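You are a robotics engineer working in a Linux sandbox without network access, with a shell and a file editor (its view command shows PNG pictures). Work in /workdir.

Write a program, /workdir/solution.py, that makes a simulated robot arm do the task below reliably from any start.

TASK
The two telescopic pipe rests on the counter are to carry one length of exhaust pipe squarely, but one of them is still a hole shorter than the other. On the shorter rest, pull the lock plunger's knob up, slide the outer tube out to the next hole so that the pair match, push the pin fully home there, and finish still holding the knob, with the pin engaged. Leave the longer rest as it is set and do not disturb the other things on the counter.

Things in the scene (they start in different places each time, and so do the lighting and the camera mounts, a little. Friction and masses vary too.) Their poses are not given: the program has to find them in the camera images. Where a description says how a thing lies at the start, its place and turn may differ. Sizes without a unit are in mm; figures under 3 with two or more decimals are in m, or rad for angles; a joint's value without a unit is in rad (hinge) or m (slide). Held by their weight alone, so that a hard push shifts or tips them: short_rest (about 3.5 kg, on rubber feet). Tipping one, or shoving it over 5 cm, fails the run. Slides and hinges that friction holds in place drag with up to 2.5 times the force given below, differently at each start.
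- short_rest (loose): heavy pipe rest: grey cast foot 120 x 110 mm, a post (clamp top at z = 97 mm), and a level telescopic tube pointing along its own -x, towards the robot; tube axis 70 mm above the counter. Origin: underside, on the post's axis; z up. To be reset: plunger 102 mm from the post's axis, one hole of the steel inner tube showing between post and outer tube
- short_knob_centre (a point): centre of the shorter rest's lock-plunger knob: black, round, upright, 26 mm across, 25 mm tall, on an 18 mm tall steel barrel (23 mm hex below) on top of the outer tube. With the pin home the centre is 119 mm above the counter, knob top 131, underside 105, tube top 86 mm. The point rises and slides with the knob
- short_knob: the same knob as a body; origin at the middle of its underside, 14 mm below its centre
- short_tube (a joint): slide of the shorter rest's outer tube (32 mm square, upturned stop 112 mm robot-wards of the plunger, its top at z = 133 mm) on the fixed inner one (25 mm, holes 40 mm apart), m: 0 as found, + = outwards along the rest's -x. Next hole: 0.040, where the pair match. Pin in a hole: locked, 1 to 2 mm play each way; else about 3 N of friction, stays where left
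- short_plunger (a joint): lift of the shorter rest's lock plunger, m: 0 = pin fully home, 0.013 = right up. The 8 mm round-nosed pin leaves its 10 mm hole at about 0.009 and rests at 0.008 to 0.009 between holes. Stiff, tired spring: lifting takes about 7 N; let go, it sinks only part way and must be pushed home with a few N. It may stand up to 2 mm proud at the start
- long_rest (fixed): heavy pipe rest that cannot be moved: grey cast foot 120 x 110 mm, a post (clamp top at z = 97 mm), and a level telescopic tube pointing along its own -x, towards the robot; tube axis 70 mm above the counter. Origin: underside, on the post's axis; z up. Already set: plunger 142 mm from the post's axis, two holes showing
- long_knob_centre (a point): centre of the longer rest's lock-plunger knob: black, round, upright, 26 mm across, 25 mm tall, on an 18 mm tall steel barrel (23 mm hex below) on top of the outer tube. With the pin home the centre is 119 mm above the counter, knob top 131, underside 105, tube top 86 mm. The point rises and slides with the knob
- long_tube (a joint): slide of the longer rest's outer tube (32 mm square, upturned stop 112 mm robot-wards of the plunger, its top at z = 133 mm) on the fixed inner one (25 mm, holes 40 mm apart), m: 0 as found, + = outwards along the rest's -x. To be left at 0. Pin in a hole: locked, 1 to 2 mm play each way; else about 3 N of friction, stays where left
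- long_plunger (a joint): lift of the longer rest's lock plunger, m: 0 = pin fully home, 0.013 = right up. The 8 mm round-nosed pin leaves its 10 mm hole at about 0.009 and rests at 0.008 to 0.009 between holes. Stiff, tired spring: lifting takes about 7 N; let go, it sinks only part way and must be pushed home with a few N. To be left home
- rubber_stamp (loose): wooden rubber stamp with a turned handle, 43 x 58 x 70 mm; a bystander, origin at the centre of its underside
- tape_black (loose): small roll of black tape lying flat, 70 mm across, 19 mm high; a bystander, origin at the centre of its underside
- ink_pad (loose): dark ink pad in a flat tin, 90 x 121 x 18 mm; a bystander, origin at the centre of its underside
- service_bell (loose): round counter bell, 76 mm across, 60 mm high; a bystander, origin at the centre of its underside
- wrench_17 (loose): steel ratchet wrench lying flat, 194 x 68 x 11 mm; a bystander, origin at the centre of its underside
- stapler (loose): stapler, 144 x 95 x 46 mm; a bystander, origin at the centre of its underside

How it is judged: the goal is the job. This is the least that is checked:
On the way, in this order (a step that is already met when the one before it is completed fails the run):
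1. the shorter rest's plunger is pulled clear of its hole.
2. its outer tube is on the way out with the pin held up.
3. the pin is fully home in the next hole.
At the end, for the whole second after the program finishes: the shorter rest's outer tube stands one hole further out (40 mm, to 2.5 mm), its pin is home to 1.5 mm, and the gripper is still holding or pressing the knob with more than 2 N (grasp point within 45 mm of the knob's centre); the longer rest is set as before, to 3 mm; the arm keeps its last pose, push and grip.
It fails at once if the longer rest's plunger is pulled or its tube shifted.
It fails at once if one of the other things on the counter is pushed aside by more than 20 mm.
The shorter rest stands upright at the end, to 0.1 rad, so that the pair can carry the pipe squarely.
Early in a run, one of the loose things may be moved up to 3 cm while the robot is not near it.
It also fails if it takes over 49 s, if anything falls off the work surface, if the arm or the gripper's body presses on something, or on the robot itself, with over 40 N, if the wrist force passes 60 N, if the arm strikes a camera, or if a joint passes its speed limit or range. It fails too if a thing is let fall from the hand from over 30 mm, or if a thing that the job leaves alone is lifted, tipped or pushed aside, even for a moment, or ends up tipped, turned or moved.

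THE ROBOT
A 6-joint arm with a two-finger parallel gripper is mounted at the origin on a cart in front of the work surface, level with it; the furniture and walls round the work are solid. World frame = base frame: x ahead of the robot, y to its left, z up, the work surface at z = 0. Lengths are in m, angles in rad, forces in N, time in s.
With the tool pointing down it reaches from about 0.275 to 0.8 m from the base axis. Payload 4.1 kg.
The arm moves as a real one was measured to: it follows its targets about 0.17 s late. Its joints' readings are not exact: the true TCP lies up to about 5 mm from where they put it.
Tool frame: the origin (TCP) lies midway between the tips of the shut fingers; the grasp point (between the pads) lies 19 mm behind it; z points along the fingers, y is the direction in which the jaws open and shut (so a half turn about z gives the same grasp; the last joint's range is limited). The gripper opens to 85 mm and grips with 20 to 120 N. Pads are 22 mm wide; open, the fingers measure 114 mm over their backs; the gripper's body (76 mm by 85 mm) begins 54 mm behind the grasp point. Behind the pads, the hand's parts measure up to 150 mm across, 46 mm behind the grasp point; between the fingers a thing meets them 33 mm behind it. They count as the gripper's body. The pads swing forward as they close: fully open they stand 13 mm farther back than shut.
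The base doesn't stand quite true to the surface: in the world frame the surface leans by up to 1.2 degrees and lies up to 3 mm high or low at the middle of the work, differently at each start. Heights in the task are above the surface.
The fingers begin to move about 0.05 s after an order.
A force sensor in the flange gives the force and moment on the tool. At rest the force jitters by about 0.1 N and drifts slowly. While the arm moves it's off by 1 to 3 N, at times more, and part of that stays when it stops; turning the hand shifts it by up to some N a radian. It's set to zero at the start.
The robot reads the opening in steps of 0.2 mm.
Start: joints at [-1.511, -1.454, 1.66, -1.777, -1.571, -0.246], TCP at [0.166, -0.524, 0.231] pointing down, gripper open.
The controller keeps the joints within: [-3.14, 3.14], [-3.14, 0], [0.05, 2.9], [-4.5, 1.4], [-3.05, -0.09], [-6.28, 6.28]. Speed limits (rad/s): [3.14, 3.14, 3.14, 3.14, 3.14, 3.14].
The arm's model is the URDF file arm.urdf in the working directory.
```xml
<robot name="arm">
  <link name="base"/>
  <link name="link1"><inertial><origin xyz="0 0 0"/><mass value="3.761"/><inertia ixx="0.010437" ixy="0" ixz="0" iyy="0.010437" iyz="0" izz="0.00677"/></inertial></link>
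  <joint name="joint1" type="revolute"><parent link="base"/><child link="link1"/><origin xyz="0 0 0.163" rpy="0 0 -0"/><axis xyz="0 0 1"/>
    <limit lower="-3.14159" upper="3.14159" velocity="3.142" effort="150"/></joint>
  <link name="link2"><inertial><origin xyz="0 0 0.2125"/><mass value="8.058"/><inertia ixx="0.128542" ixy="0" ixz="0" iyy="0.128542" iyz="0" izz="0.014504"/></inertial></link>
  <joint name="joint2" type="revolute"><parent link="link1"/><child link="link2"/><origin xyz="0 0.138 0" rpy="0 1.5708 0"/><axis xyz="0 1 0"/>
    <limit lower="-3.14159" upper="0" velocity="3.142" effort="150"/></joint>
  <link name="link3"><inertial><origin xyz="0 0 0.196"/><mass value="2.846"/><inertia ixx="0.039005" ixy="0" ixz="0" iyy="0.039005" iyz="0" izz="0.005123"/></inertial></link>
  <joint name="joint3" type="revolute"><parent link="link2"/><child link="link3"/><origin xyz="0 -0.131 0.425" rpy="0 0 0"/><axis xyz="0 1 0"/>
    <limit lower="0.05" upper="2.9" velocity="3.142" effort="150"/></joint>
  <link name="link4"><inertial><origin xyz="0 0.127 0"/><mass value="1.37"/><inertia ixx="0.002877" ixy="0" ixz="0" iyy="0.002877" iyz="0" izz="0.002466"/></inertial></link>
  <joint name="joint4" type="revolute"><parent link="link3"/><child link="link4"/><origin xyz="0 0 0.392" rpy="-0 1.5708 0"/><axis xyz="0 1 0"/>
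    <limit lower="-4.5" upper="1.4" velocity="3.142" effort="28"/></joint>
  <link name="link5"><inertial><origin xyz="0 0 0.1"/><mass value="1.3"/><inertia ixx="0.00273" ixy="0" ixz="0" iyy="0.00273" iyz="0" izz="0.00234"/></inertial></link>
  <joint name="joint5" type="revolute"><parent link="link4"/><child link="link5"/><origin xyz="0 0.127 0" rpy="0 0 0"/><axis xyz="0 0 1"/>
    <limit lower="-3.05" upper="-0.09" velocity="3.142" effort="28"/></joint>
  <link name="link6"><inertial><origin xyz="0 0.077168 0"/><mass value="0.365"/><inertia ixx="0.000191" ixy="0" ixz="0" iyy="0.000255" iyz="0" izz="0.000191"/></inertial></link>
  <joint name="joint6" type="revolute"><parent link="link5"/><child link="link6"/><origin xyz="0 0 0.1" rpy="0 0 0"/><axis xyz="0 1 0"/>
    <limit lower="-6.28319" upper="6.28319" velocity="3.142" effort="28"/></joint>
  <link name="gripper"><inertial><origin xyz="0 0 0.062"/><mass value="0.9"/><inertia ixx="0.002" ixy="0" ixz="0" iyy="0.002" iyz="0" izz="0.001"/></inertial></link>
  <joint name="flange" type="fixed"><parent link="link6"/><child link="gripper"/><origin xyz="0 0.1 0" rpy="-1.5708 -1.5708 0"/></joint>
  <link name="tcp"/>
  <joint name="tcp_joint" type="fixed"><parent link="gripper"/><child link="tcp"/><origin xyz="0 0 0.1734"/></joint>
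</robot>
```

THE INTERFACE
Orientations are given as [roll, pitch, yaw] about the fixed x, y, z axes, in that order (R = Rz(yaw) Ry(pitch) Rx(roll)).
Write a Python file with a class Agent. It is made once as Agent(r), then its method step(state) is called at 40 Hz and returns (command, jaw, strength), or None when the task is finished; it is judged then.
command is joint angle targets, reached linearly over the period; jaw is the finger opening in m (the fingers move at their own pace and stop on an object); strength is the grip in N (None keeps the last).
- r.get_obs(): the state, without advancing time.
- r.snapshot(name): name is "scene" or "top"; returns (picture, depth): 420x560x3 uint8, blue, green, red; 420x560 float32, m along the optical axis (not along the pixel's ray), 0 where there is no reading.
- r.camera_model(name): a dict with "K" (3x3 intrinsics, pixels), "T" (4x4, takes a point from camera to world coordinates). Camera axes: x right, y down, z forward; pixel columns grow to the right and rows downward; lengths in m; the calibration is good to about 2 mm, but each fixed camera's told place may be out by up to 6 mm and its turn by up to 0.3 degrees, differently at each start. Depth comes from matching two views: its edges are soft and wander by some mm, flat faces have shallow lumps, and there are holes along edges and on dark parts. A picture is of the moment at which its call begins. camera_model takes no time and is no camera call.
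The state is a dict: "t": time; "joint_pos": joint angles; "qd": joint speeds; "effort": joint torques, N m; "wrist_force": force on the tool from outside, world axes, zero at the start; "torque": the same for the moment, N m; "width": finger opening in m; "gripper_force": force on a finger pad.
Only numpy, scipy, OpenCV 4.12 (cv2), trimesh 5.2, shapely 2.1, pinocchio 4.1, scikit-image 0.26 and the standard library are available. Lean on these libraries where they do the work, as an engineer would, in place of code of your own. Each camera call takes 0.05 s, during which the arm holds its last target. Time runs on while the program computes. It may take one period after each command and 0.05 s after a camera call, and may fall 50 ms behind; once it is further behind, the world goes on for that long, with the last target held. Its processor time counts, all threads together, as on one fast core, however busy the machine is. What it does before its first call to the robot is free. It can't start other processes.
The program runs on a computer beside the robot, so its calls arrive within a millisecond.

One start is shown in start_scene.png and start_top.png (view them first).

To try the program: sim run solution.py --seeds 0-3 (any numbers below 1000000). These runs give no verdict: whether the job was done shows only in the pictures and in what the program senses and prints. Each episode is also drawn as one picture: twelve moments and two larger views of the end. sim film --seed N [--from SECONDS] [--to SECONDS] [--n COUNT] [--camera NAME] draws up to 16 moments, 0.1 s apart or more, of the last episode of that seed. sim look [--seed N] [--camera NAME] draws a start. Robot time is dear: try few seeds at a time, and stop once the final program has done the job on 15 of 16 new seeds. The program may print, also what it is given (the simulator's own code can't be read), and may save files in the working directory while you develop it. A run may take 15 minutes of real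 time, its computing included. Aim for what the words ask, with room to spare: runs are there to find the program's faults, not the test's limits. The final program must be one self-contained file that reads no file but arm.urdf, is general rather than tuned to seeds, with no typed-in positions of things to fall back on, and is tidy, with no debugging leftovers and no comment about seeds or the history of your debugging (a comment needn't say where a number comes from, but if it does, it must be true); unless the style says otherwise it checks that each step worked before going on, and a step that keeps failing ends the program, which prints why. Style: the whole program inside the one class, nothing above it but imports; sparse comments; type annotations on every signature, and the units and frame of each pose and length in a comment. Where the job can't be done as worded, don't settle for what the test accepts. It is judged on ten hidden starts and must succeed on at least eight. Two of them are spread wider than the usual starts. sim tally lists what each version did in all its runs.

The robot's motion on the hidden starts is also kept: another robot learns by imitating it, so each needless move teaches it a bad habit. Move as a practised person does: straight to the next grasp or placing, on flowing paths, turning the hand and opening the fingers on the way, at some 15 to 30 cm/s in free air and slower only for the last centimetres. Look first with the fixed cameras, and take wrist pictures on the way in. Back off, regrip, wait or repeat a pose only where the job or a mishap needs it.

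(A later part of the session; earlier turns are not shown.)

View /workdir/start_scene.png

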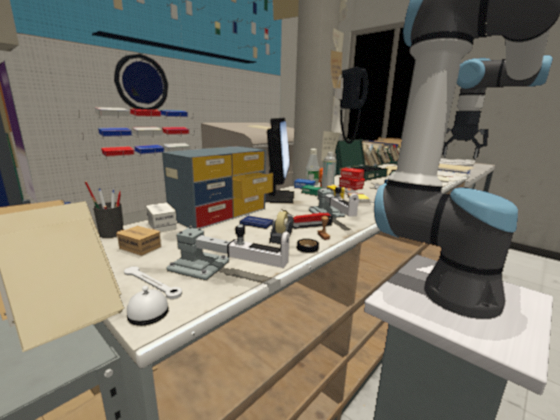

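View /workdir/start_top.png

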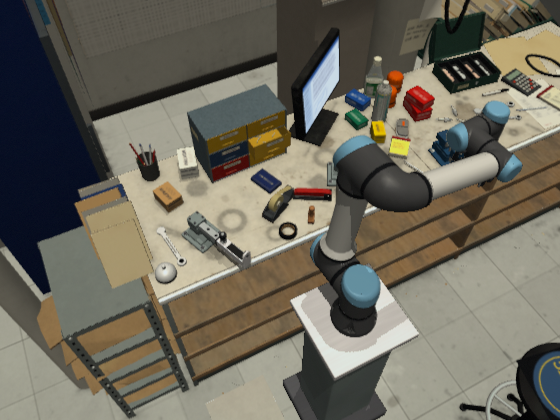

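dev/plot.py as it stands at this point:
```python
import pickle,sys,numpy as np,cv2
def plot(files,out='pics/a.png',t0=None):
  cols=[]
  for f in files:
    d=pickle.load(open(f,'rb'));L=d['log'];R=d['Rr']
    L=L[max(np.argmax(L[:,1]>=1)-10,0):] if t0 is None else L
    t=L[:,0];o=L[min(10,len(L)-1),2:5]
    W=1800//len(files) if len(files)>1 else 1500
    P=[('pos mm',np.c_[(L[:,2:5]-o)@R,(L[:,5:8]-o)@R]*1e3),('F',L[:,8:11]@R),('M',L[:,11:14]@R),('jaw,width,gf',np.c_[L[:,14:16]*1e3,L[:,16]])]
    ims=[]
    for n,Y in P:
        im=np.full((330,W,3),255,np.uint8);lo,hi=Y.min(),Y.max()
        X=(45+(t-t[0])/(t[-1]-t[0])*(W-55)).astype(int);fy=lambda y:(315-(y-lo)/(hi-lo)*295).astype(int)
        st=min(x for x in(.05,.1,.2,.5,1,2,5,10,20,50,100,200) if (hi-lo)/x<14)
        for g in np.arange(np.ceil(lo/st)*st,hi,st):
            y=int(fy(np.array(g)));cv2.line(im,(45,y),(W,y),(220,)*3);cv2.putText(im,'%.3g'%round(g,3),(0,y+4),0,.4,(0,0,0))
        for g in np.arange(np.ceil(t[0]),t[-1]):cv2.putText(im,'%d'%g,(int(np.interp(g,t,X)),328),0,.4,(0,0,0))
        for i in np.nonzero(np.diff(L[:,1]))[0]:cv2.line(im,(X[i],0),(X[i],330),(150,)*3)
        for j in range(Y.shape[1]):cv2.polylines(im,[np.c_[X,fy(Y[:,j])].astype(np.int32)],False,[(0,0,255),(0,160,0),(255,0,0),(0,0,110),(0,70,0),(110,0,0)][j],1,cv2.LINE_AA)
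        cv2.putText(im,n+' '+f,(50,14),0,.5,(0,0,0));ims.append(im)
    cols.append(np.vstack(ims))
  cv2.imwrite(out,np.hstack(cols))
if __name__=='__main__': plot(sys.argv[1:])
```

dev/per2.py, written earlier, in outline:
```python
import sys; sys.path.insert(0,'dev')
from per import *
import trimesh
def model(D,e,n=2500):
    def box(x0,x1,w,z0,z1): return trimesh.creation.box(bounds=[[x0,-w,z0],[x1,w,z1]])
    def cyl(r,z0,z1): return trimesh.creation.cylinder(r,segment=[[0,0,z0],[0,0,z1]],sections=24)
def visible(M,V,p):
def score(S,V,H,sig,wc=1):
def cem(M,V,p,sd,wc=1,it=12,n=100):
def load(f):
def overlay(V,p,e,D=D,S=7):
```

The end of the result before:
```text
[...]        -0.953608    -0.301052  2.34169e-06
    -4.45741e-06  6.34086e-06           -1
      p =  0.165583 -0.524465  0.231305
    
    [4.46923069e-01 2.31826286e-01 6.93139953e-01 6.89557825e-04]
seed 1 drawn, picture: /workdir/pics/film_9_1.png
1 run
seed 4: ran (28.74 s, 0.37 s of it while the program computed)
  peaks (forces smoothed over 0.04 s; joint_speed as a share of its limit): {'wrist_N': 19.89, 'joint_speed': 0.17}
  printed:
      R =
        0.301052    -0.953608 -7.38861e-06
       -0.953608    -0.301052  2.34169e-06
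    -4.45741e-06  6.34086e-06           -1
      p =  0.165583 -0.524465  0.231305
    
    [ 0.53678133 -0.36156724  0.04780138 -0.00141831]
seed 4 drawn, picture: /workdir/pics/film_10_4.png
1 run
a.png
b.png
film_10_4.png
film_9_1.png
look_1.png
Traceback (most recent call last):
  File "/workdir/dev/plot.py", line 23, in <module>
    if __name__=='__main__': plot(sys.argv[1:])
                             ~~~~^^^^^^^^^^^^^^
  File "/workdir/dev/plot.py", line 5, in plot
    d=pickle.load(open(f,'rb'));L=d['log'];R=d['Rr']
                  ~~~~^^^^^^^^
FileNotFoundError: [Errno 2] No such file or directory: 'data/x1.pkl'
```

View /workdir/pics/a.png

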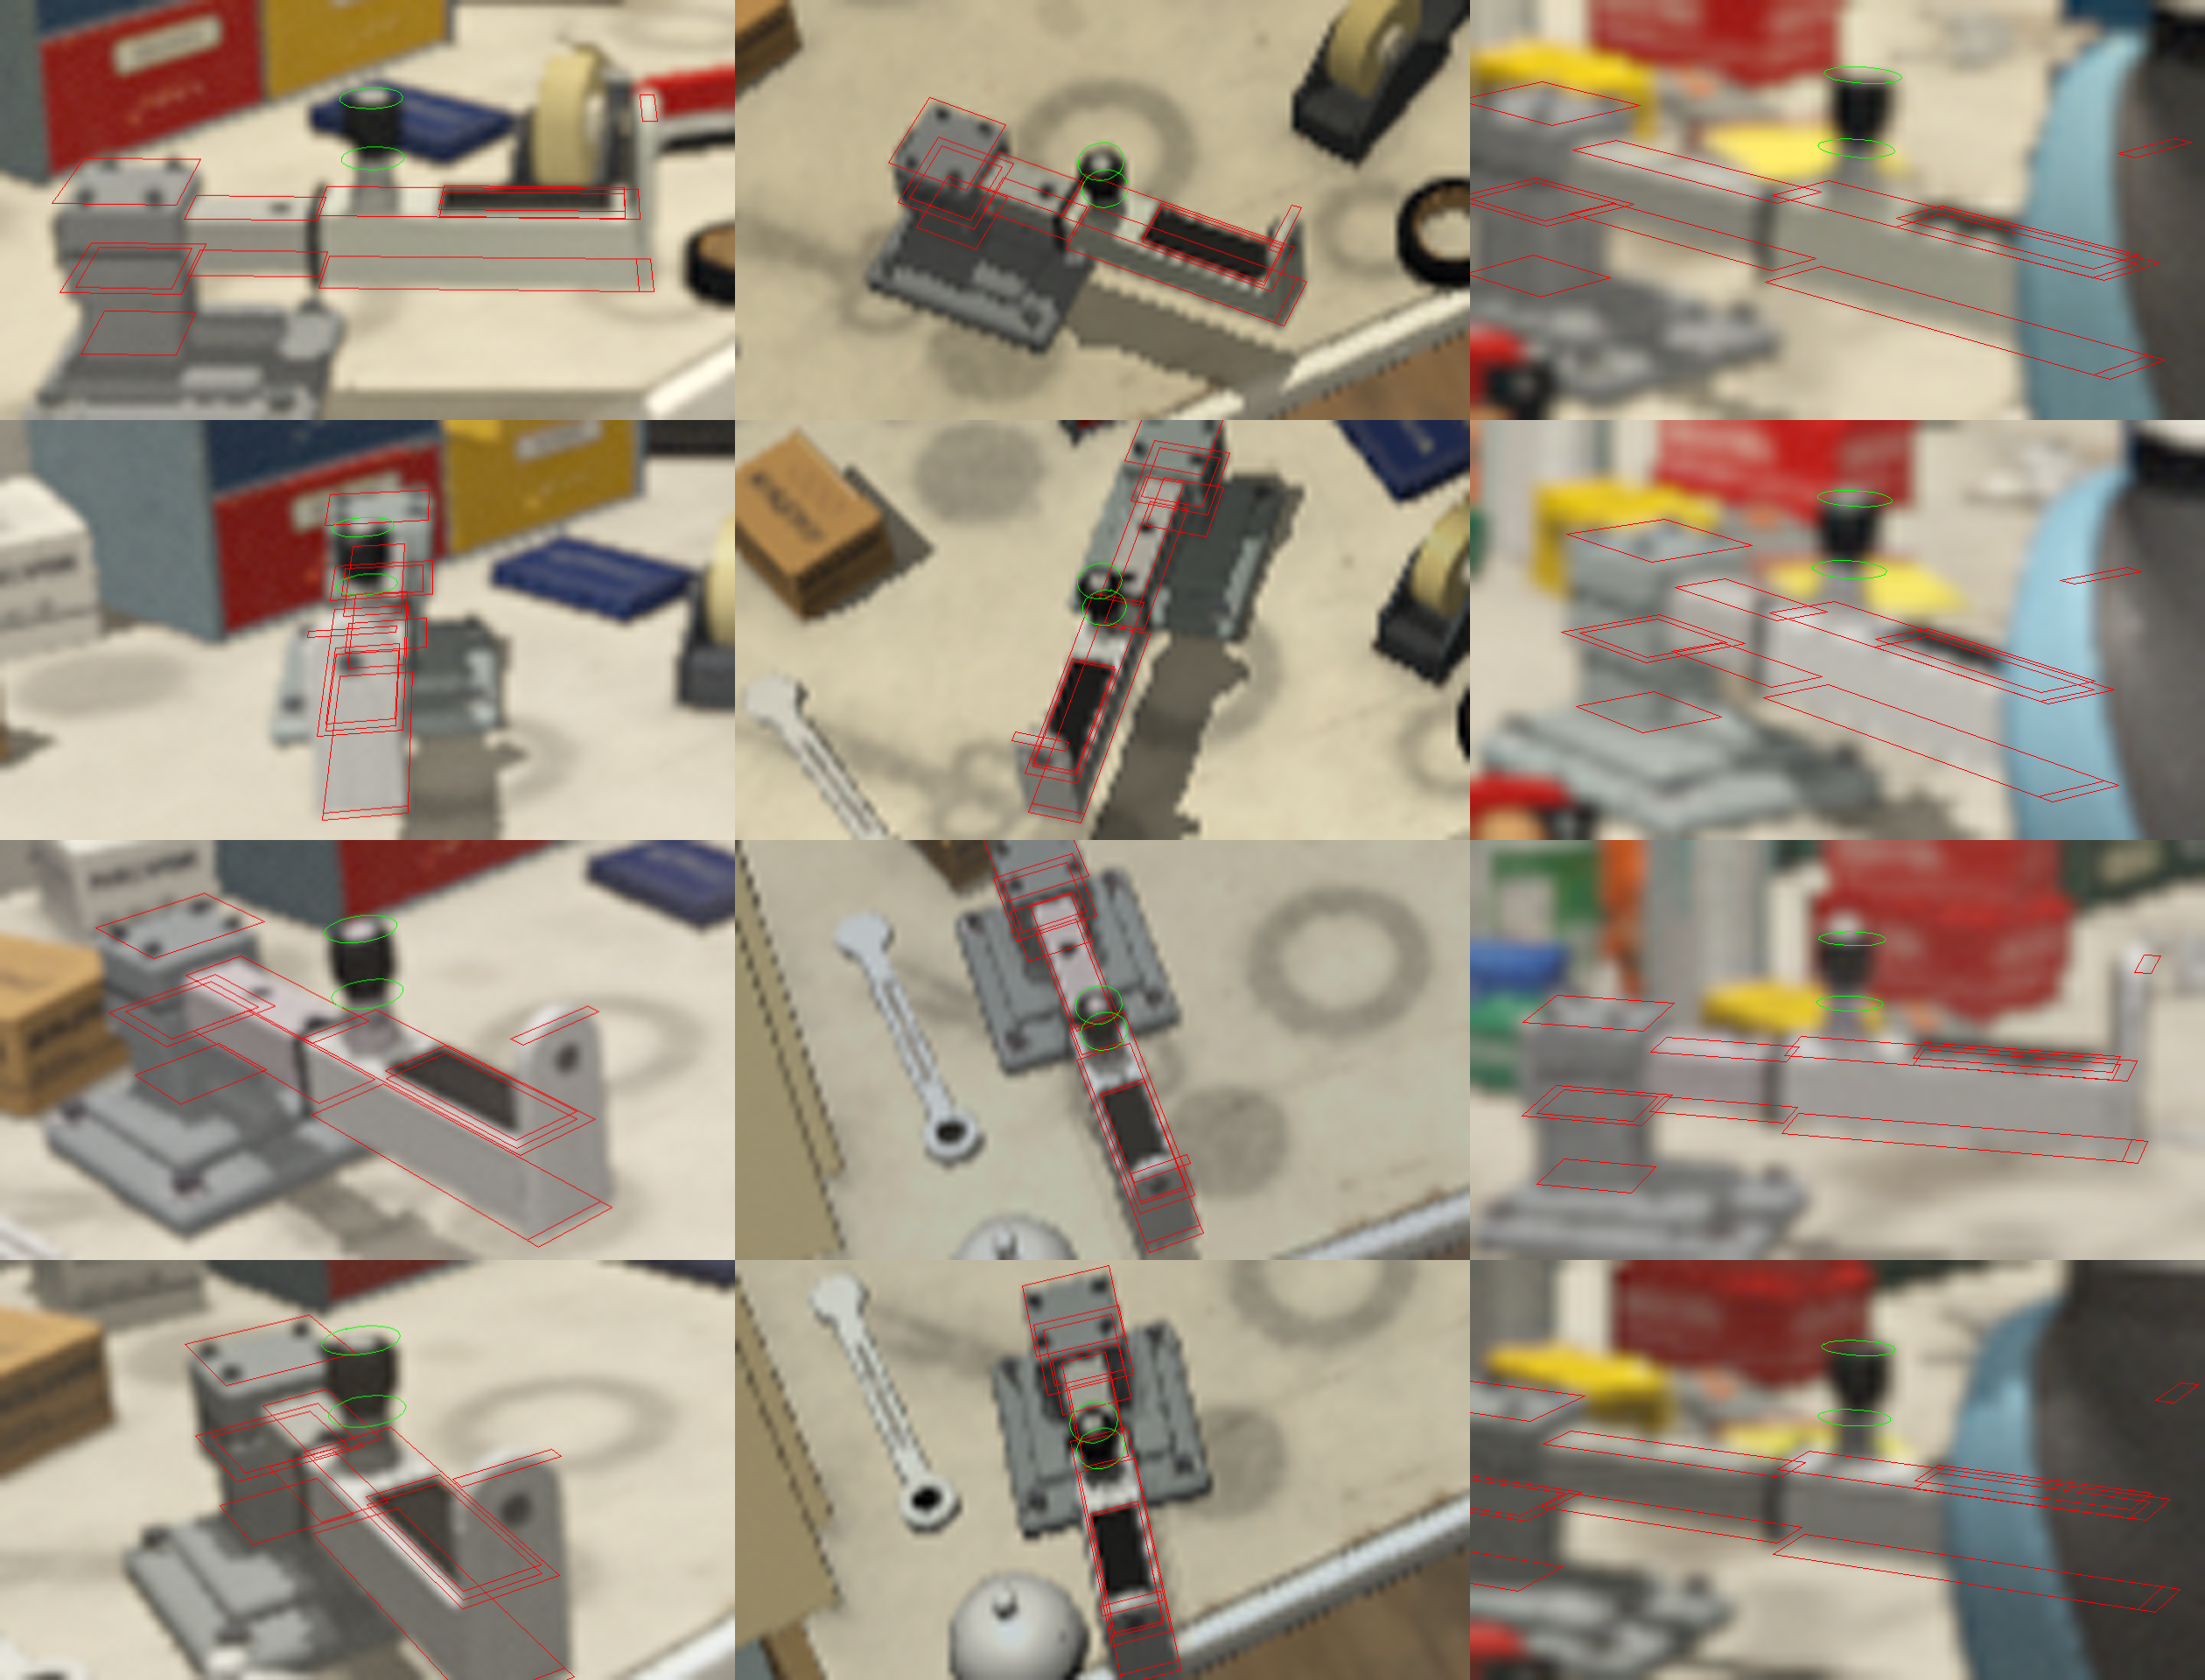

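```bash
cd /workdir; python3 dev/plot.py data/x0.pkl
```

View /workdir/pics/a.png

View /workdir/pics/film_9_1.png

View /workdir/pics/film_10_4.png

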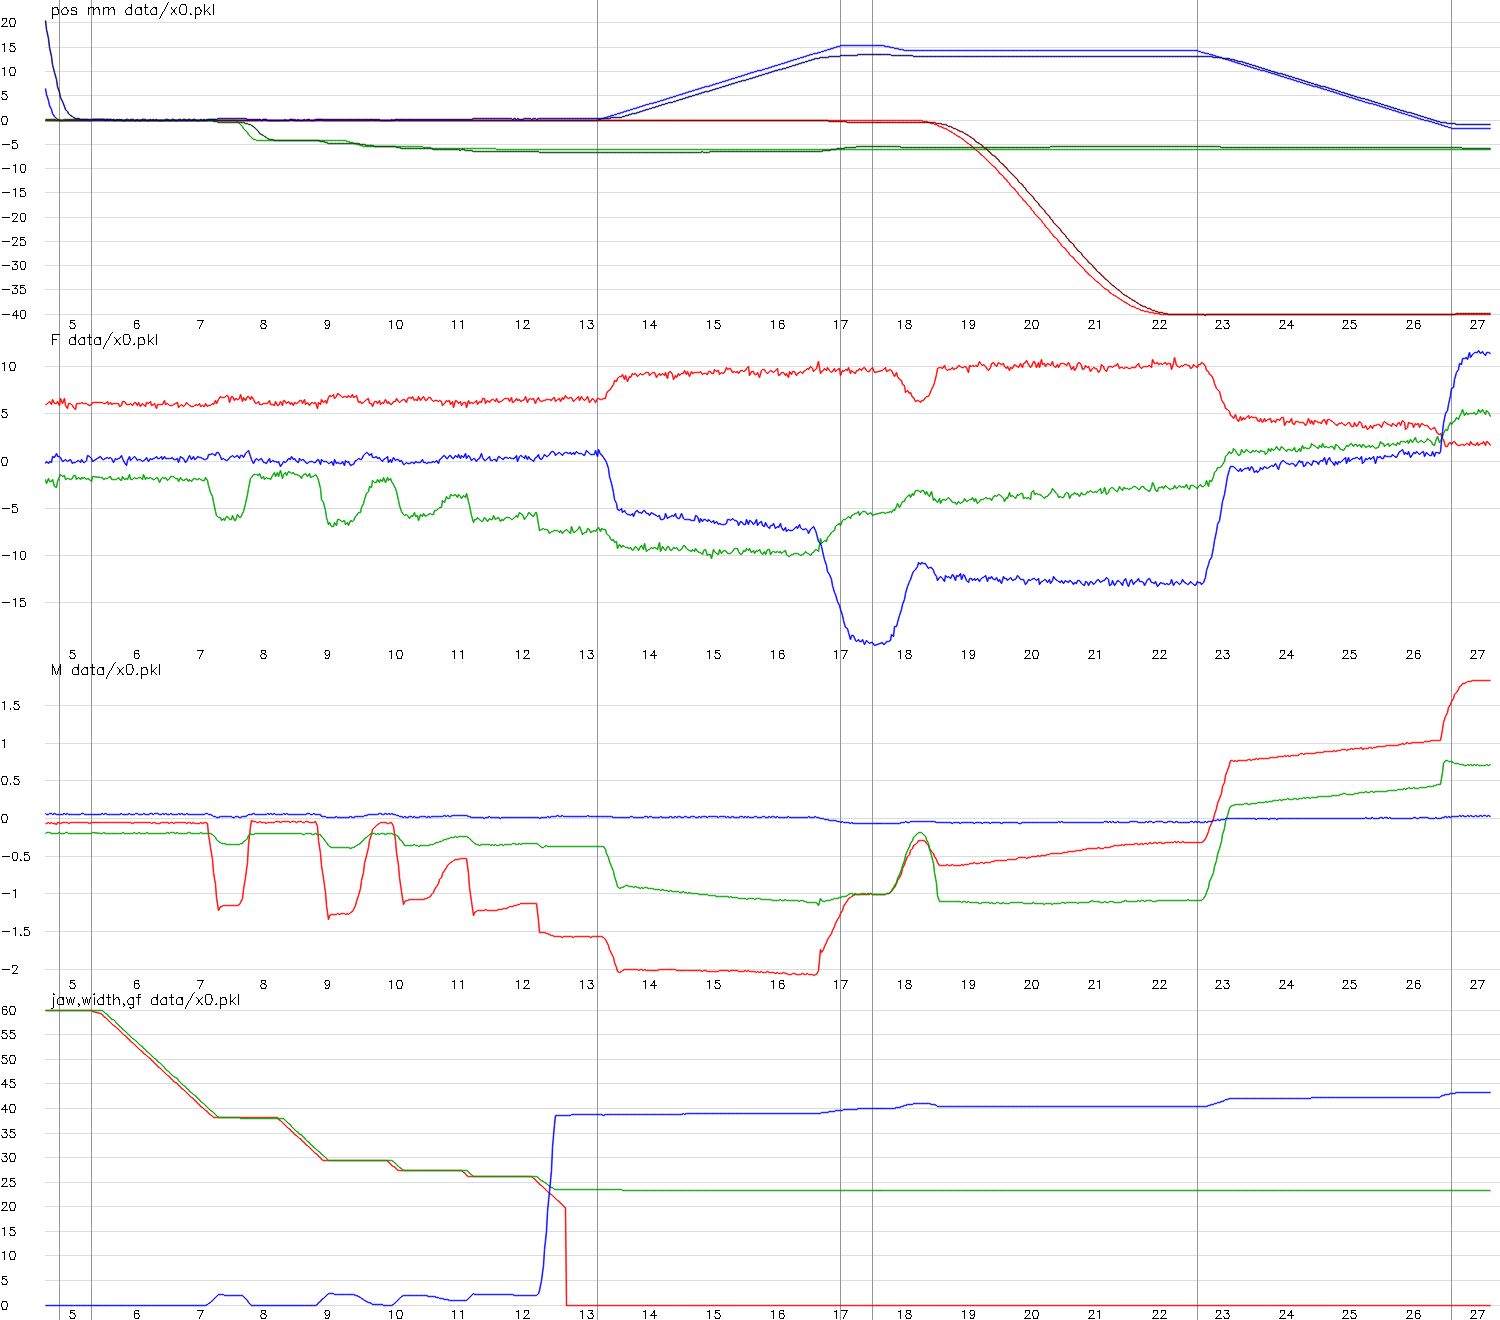

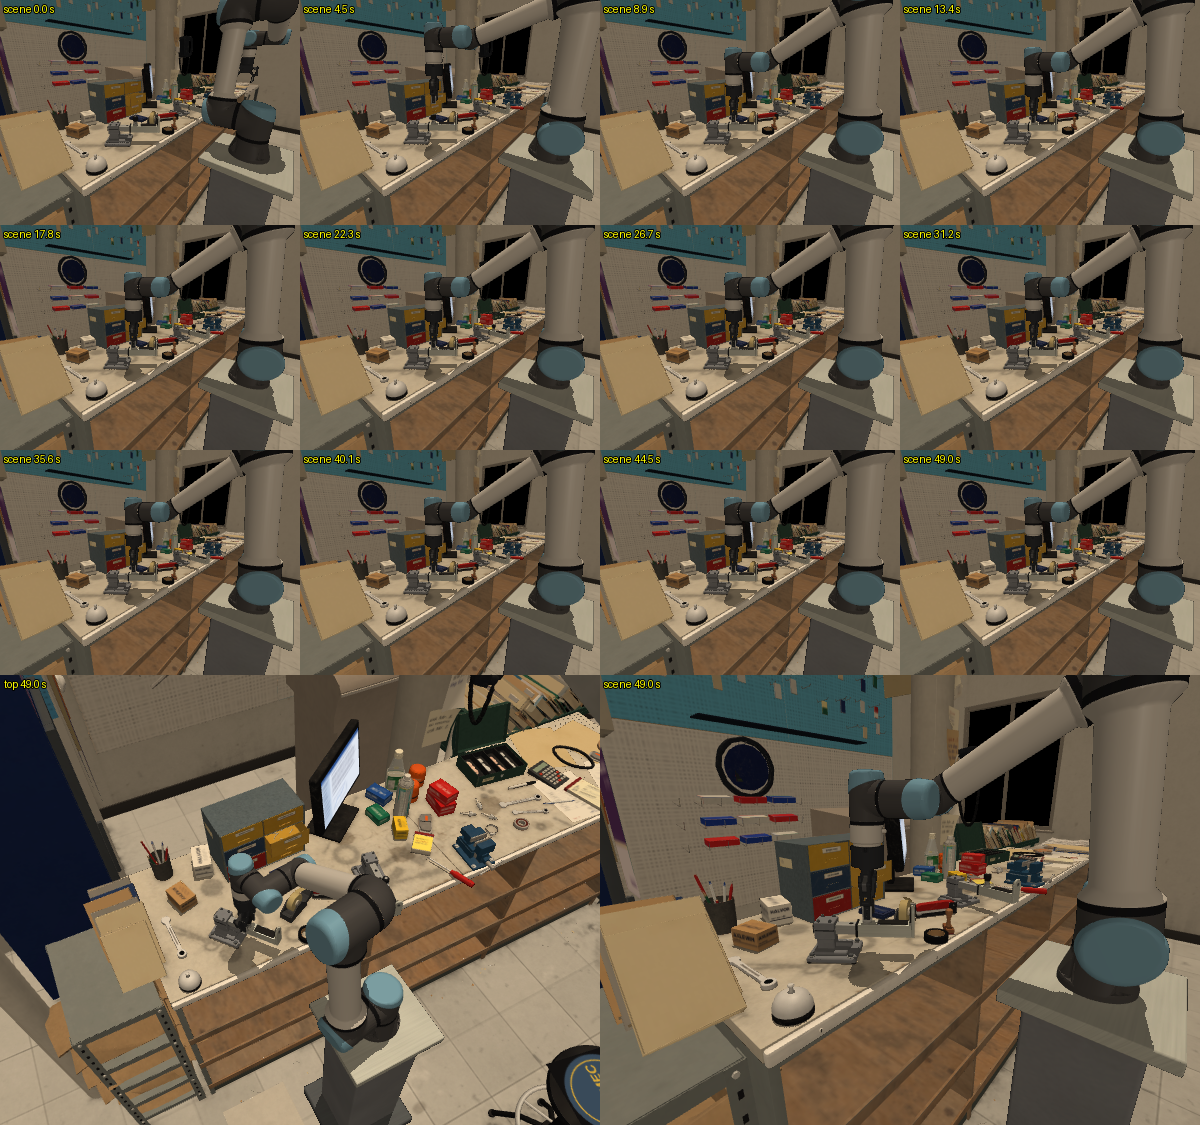

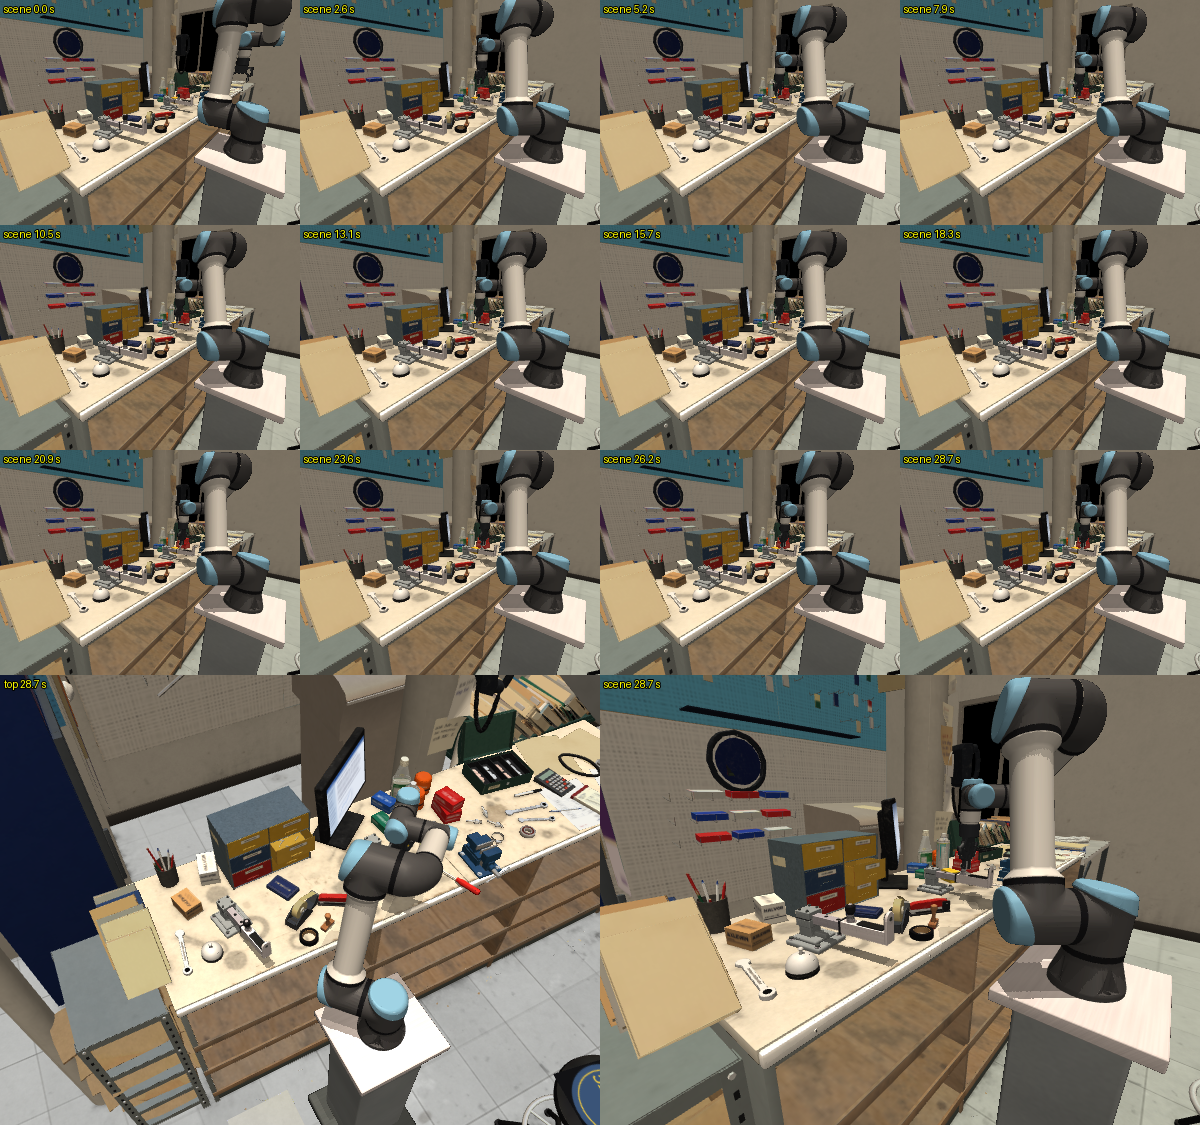

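```bash
cd /workdir; cat > dev/hand.py <<'E'
import sys; sys.path.insert(0,'dev')
from per2 import *
d=pickle.load(open(sys.argv[1],'rb'));r=[];r2=[]
for pc in d['pics'][1:5]:
    (im,dep),m=pc['scene'];X=pc['X'];V=view(dep,m,np.eye(4))
    c=m['K']@((X[:3,3]+[0,0,.1]-m['T'][:3,3])@m['T'][:3,:3]);u,v=(c[:2]/c[2]).astype(int)
    h=int(.22*300/c[2]);w=h//2
    r.append(cv2.resize(im[v-h:v+h,u-w:u+w],(450,900),interpolation=cv2.INTER_CUBIC))
    dd=dep[v-h:v+h,u-w:u+w];cc=cv2.applyColorMap(np.clip((dd-c[2]+.08)/.16*255,0,255).astype(np.uint8),cv2.COLORMAP_TURBO);cc[dd==0]=0
    r2.append(cv2.resize(cc,(450,900),interpolation=0))
cv2.imwrite('pics/a.png',np.vstack([np.hstack(r),np.hstack(r2)]))
for pc in d['pics'][1:4]:
    (im,dep),m=pc['scene'];X=pc['X'];V=view(dep,m,np.eye(4))
    q=(V['P']-X[:3,3])@X[:3,:3];q=q[np.hypot(q[:,0],q[:,1])<.06]
    for z in np.arange(.06,.30,.012):
        s=q[abs(-q[:,2]-z)<.006]
        if len(s)<10: continue
        f=least_squares(lambda c:np.hypot(*(s[:,:2]-c[:2]).T)-c[2],[0,0,.038],loss='cauchy',f_scale=.002)
        g=least_squares(lambda c:np.hypot(*(s[:,:2]-c[:2]).T)-.038,[0,0],loss='cauchy',f_scale=.002)
        print(round(z*1e3),len(s),(f.x*1e3).round(1),(g.x*1e3).round(1),np.median(abs(f.fun)*1e3).round(1))
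    print(X.round(2))
E
python3 dev/hand.py data/x0.pkl
```

View /workdir/pics/a.png

```text
60 24 [-18.5  -7.6  48.4] [-6.3 -1.2] 4.4
72 30 [-804.7   20.6  801.8] [-27.3   2.7] 2.5
84 41 [1319.7   73.8 1331.3] [ 23.1 -10.6] 1.9
96 40 [159.    5.5 173. ] [21.9 -6.8] 1.6
108 49 [186.3   4.9 198.1] [23.  -4.2] 1.8
120 34 [80.6 -2.1 90.9] [26.1 -8.6] 1.3
132 39 [-6.8 -8.6 25. ] [5.2 3.4] 2.9
144 67 [-0.7 -3.9 33.2] [2.6 0.9] 1.5
156 54 [-2.3 -5.2 31.4] [3.  1.1] 1.8
168 52 [-1.  -1.4 34.2] [1.4 1.9] 1.7
180 56 [-1.2 -4.3 29. ] [4.2 3.6] 1.4
192 54 [-2.  -5.4 29.6] [4.4 1.7] 1.2
204 54 [-1.7 -2.7 31.4] [4.  3.4] 1.6
216 70 [ 0.  -2.1 33.4] [3.6 1.9] 1.4
228 48 [-2.7 -8.1 30.1] [-0.1  1. ] 1.9
240 48 [-4.8 -8.8 30. ] [-0.6 -0.6] 2.0
252 16 [-62.9  44.1 110.8] [-17.4 -14.9] 0.6
264 10 [-492.   389.5  664.2] [-14.7 -18.2] 1.1
276 11 [-246.8  162.6  333.4] [ 30.9 -28.4] 0.2
288 11 [-230.5  159.1  318.3] [-14.9 -22.6] 0.7
[[ 1.    0.02 -0.01  0.53]
 [ 0.02 -1.   -0.   -0.36]
 [-0.01  0.   -1.    0.2 ]
 [ 0.    0.    0.    1.  ]]
60 33 [-7.3 -9.7 42.9] [-1.  -9.2] 4.6
72 42 [17.1 -1.6 33.9] [19.5  1.4] 6.5
84 48 [304.   22.5 314.3] [ 25.  -11.5] 2.6
96 41 [138.6   7.  151.2] [23.7 -7.5] 1.3
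108 46 [100.4   6.5 114.6] [ 22.8 -10.6] 1.2
120 37 [ 95.5   1.9 105.9] [26.  -8.7] 1.6
132 43 [10.9 -1.8 37.3] [11.1 -1.2] 2.6
144 51 [ 1.5  1.9 38.7] [1.3 1.1] 1.7
156 56 [-1.  -0.5 35.6] [0.1 2.1] 1.4
168 67 [-0.7 -4.9 32.7] [1.6 0.7] 1.8
180 42 [ 5.4  0.3 32.5] [2.6 5.8] 3.9
192 51 [-4.1 -8.9 30.2] [-1.5 -0.1] 1.4
204 51 [-3.1 -6.9 31.1] [-1.7  1. ] 1.0
216 67 [-0.6 -6.5 31.5] [ 3.3 -0.1] 1.1
228 51 [ 1.5 -5.7 31.8] [ 5.6 -0.1] 1.4
240 44 [-0.9 -9.  30.6] [ 4.1 -1.5] 2.0
252 17 [-185.7  155.3  274.1] [-12.8  -8.2] 0.8
[[ 1.    0.05 -0.01  0.54]
 [ 0.05 -1.   -0.   -0.36]
 [-0.01  0.   -1.    0.16]
 [ 0.    0.    0.    1.  ]]
60 26 [56.8 -9.7 69. ] [-0.9 -7.3] 4.9
72 36 [463.   15.2 469.1] [22.4 -5.7] 1.7
84 44 [235.4   2.  244.9] [24.4 -9.4] 2.0
96 37 [19.6 -9.7 36.3] [20.7 -8.1] 2.5
108 43 [159.7  -1.6 171.3] [ 22.6 -11.2] 2.2
120 29 [59.5 -3.3 71.4] [ 25.6 -10.1] 1.8
132 32 [ -0.9 -11.4  25. ] [ 9.4 -1.1] 1.7
144 56 [-1.1 -4.4 32.5] [1.6 1.4] 1.2
156 53 [-1.  -4.1 34.3] [ 1.1 -0.2] 1.3
168 54 [-1.  -3.9 34.5] [ 1.2 -0.5] 1.6
180 48 [-1.2 -6.  30.4] [3.3 1.3] 1.4
192 51 [ 0.1 -5.8 34.6] [ 2.4 -2.7] 1.2
204 57 [-2.8 -5.4 33.8] [ 0.2 -1.3] 1.7
216 66 [-0.   0.9 37.6] [0.2 1.3] 1.8
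228 51 [-1.2 -6.9 32.9] [ 1.2 -1.6] 1.5
240 28 [-23.2  22.2  67.1] [-5.3 -2.5] 1.9
252 14 [-101.4   93.4  170.6] [-11.9  -6.3] 0.7
288 12 [-292.2  214.5  397.5] [-14.9 -19.4] 0.9
[[ 1.    0.05 -0.01  0.54]
 [ 0.05 -1.   -0.   -0.36]
 [-0.01  0.   -1.    0.11]
 [ 0.    0.    0.    1.  ]]
```

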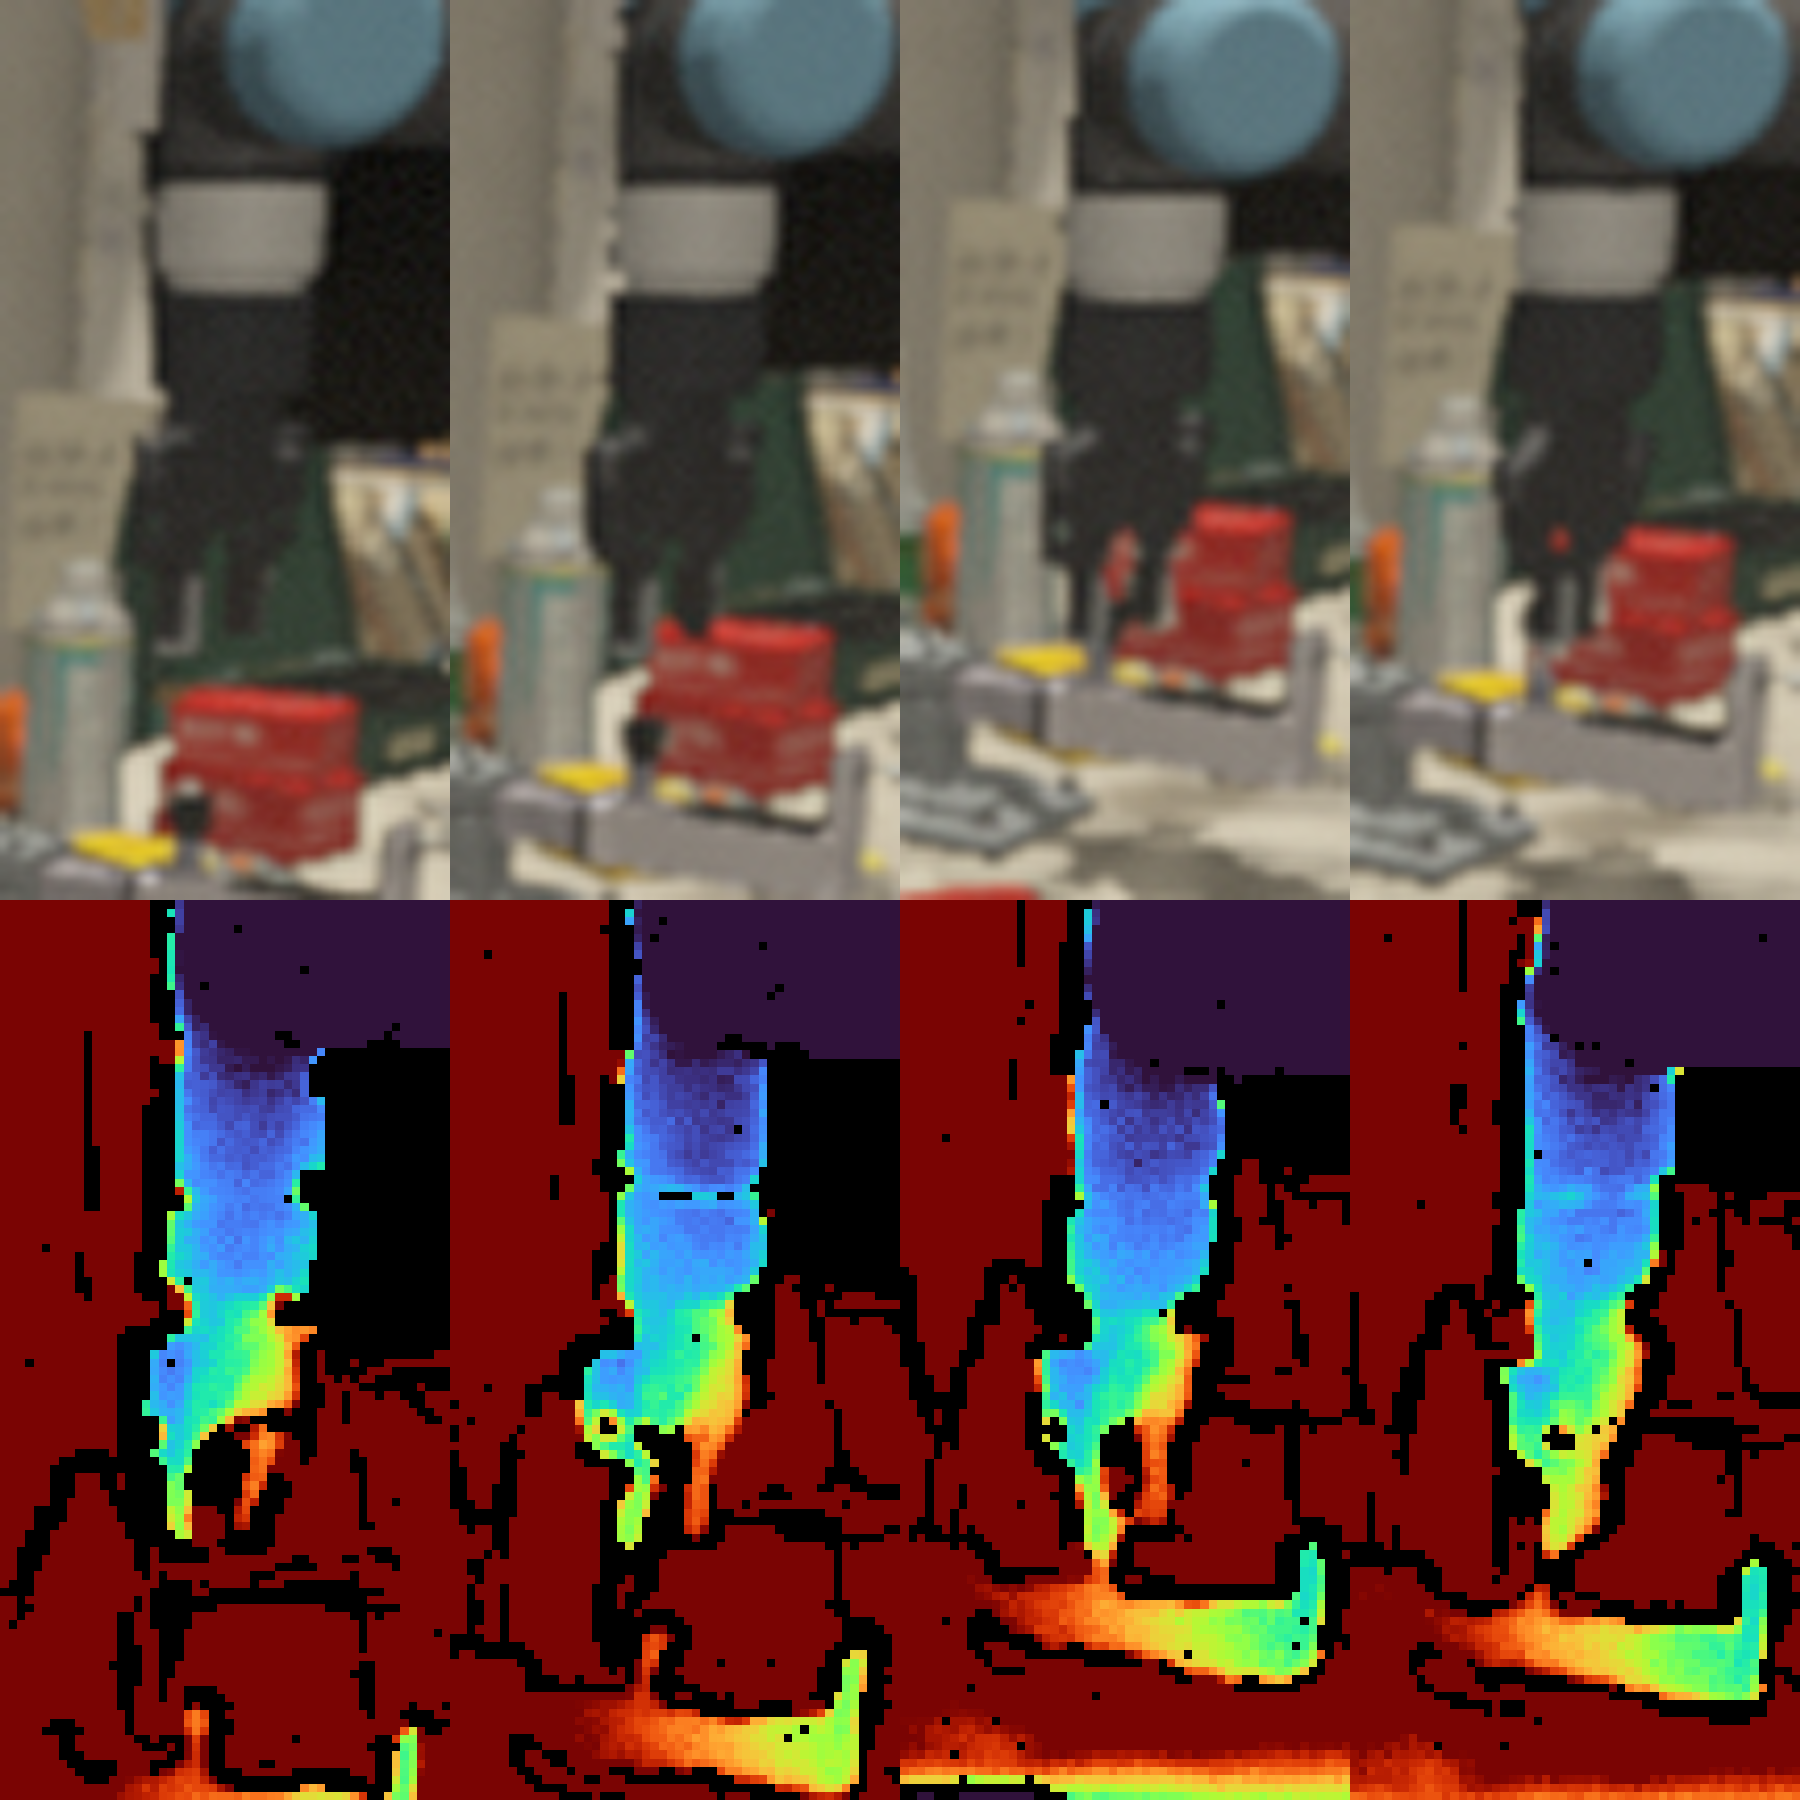

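```bash
cd /workdir; cat > dev/t.py <<'E'
import sys; sys.path.insert(0,'dev')
from per2 import *
np.set_printoptions(precision=3,suppress=True,linewidth=200)
d=pickle.load(open('data/x0.pkl','rb'));L=None;M=model(D,0);ims=[]
for pc in d['pics'][:4]:
    (im,dep),m=pc['scene'];V=view(dep,m,L);L=V['L'];V['im']=im;V['lum']=np.clip((im.max(2).astype(np.float32)-85)/40,-1,1)*.5
    p,s,_=cem(M,V,d['p'],[.01,.01,.05,.002]);print(p*[1e3,1e3,57.3,1e3],s,(np.linalg.inv(L)@[p[0],p[1],.104,1])[:3]*1e3,pc['X'][:3,3]*1e3);ims.append(overlay(V,d['p'],0))
cv2.imwrite('pics/a.png',np.vstack([np.hstack(ims[:2]),np.hstack(ims[2:])]))
Lg=d['log'];R=d['Rr'];t=Lg[:,0]
g=lambda a,b:np.r_[Lg[(t>a)&(t<b),8:11].mean(0)@R,Lg[(t>a)&(t<b),11:14].mean(0)@R,(Lg[:,5:8]-Lg[:,2:5])[(t>a)&(t<b)].mean(0)@R*1e3]
z=g(6,7);print(z)
for a,b in[(7.3,7.6),(8.3,8.7),(9.05,9.3),(10.2,10.4),(12.7,13.1),(17.3,17.5),(22.4,22.6),(26.9,27.2)]:print(a,g(a,b)-z)
E
python3 dev/t.py
```

View /workdir/pics/a.png

```text
[ 536.846 -361.659    2.716   -1.45 ] 1000.2608707512425 [ 538.096 -361.225  109.567] [ 165.583 -524.465  231.305]
[ 535.552 -362.314    3.119   -1.915] 1005.9398828784186 [ 536.802 -361.88   109.585] [ 532.085 -363.898  200.199]
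[ 554.636 -370.929    2.543   -0.444] 1053.8519299441093 [ 555.884 -370.495  109.387] [ 538.706 -360.897  164.649]
[ 551.704 -370.348    2.239   -1.334] 949.6704733203018 [ 552.953 -369.914  109.421] [ 538.032 -361.13   109.582]
[ 6.002 -1.867  0.241 -0.057 -0.194  0.059 -0.001  0.    -0.003]
7.3 [ 0.655 -4.218  0.17  -1.097 -0.138 -0.038 -0.017 -0.498  0.223]
8.3 [ 0.206  0.447 -0.206  0.013 -0.009 -0.002 -0.001  0.012  0.001]
9.05 [ 0.893 -4.708 -0.418 -1.222 -0.189 -0.043 -0.029 -0.538  0.196]
10.2 [ 0.575 -3.883 -0.438 -1.02  -0.15  -0.038 -0.023 -0.426  0.156]
12.7 [ 0.626 -5.571  0.548 -1.513 -0.176 -0.031 -0.027 -0.735  0.341]
17.3 [  3.643  -3.647 -19.319  -0.954  -0.81   -0.125  -0.485   0.471  -1.905]
22.4 [  4.122  -0.89  -13.213  -0.258  -0.89   -0.11   -0.15    0.561  -1.221]
26.9 [-4.201  6.978 11.099  1.881  0.903 -0.025  0.172  0.237  0.724]
```

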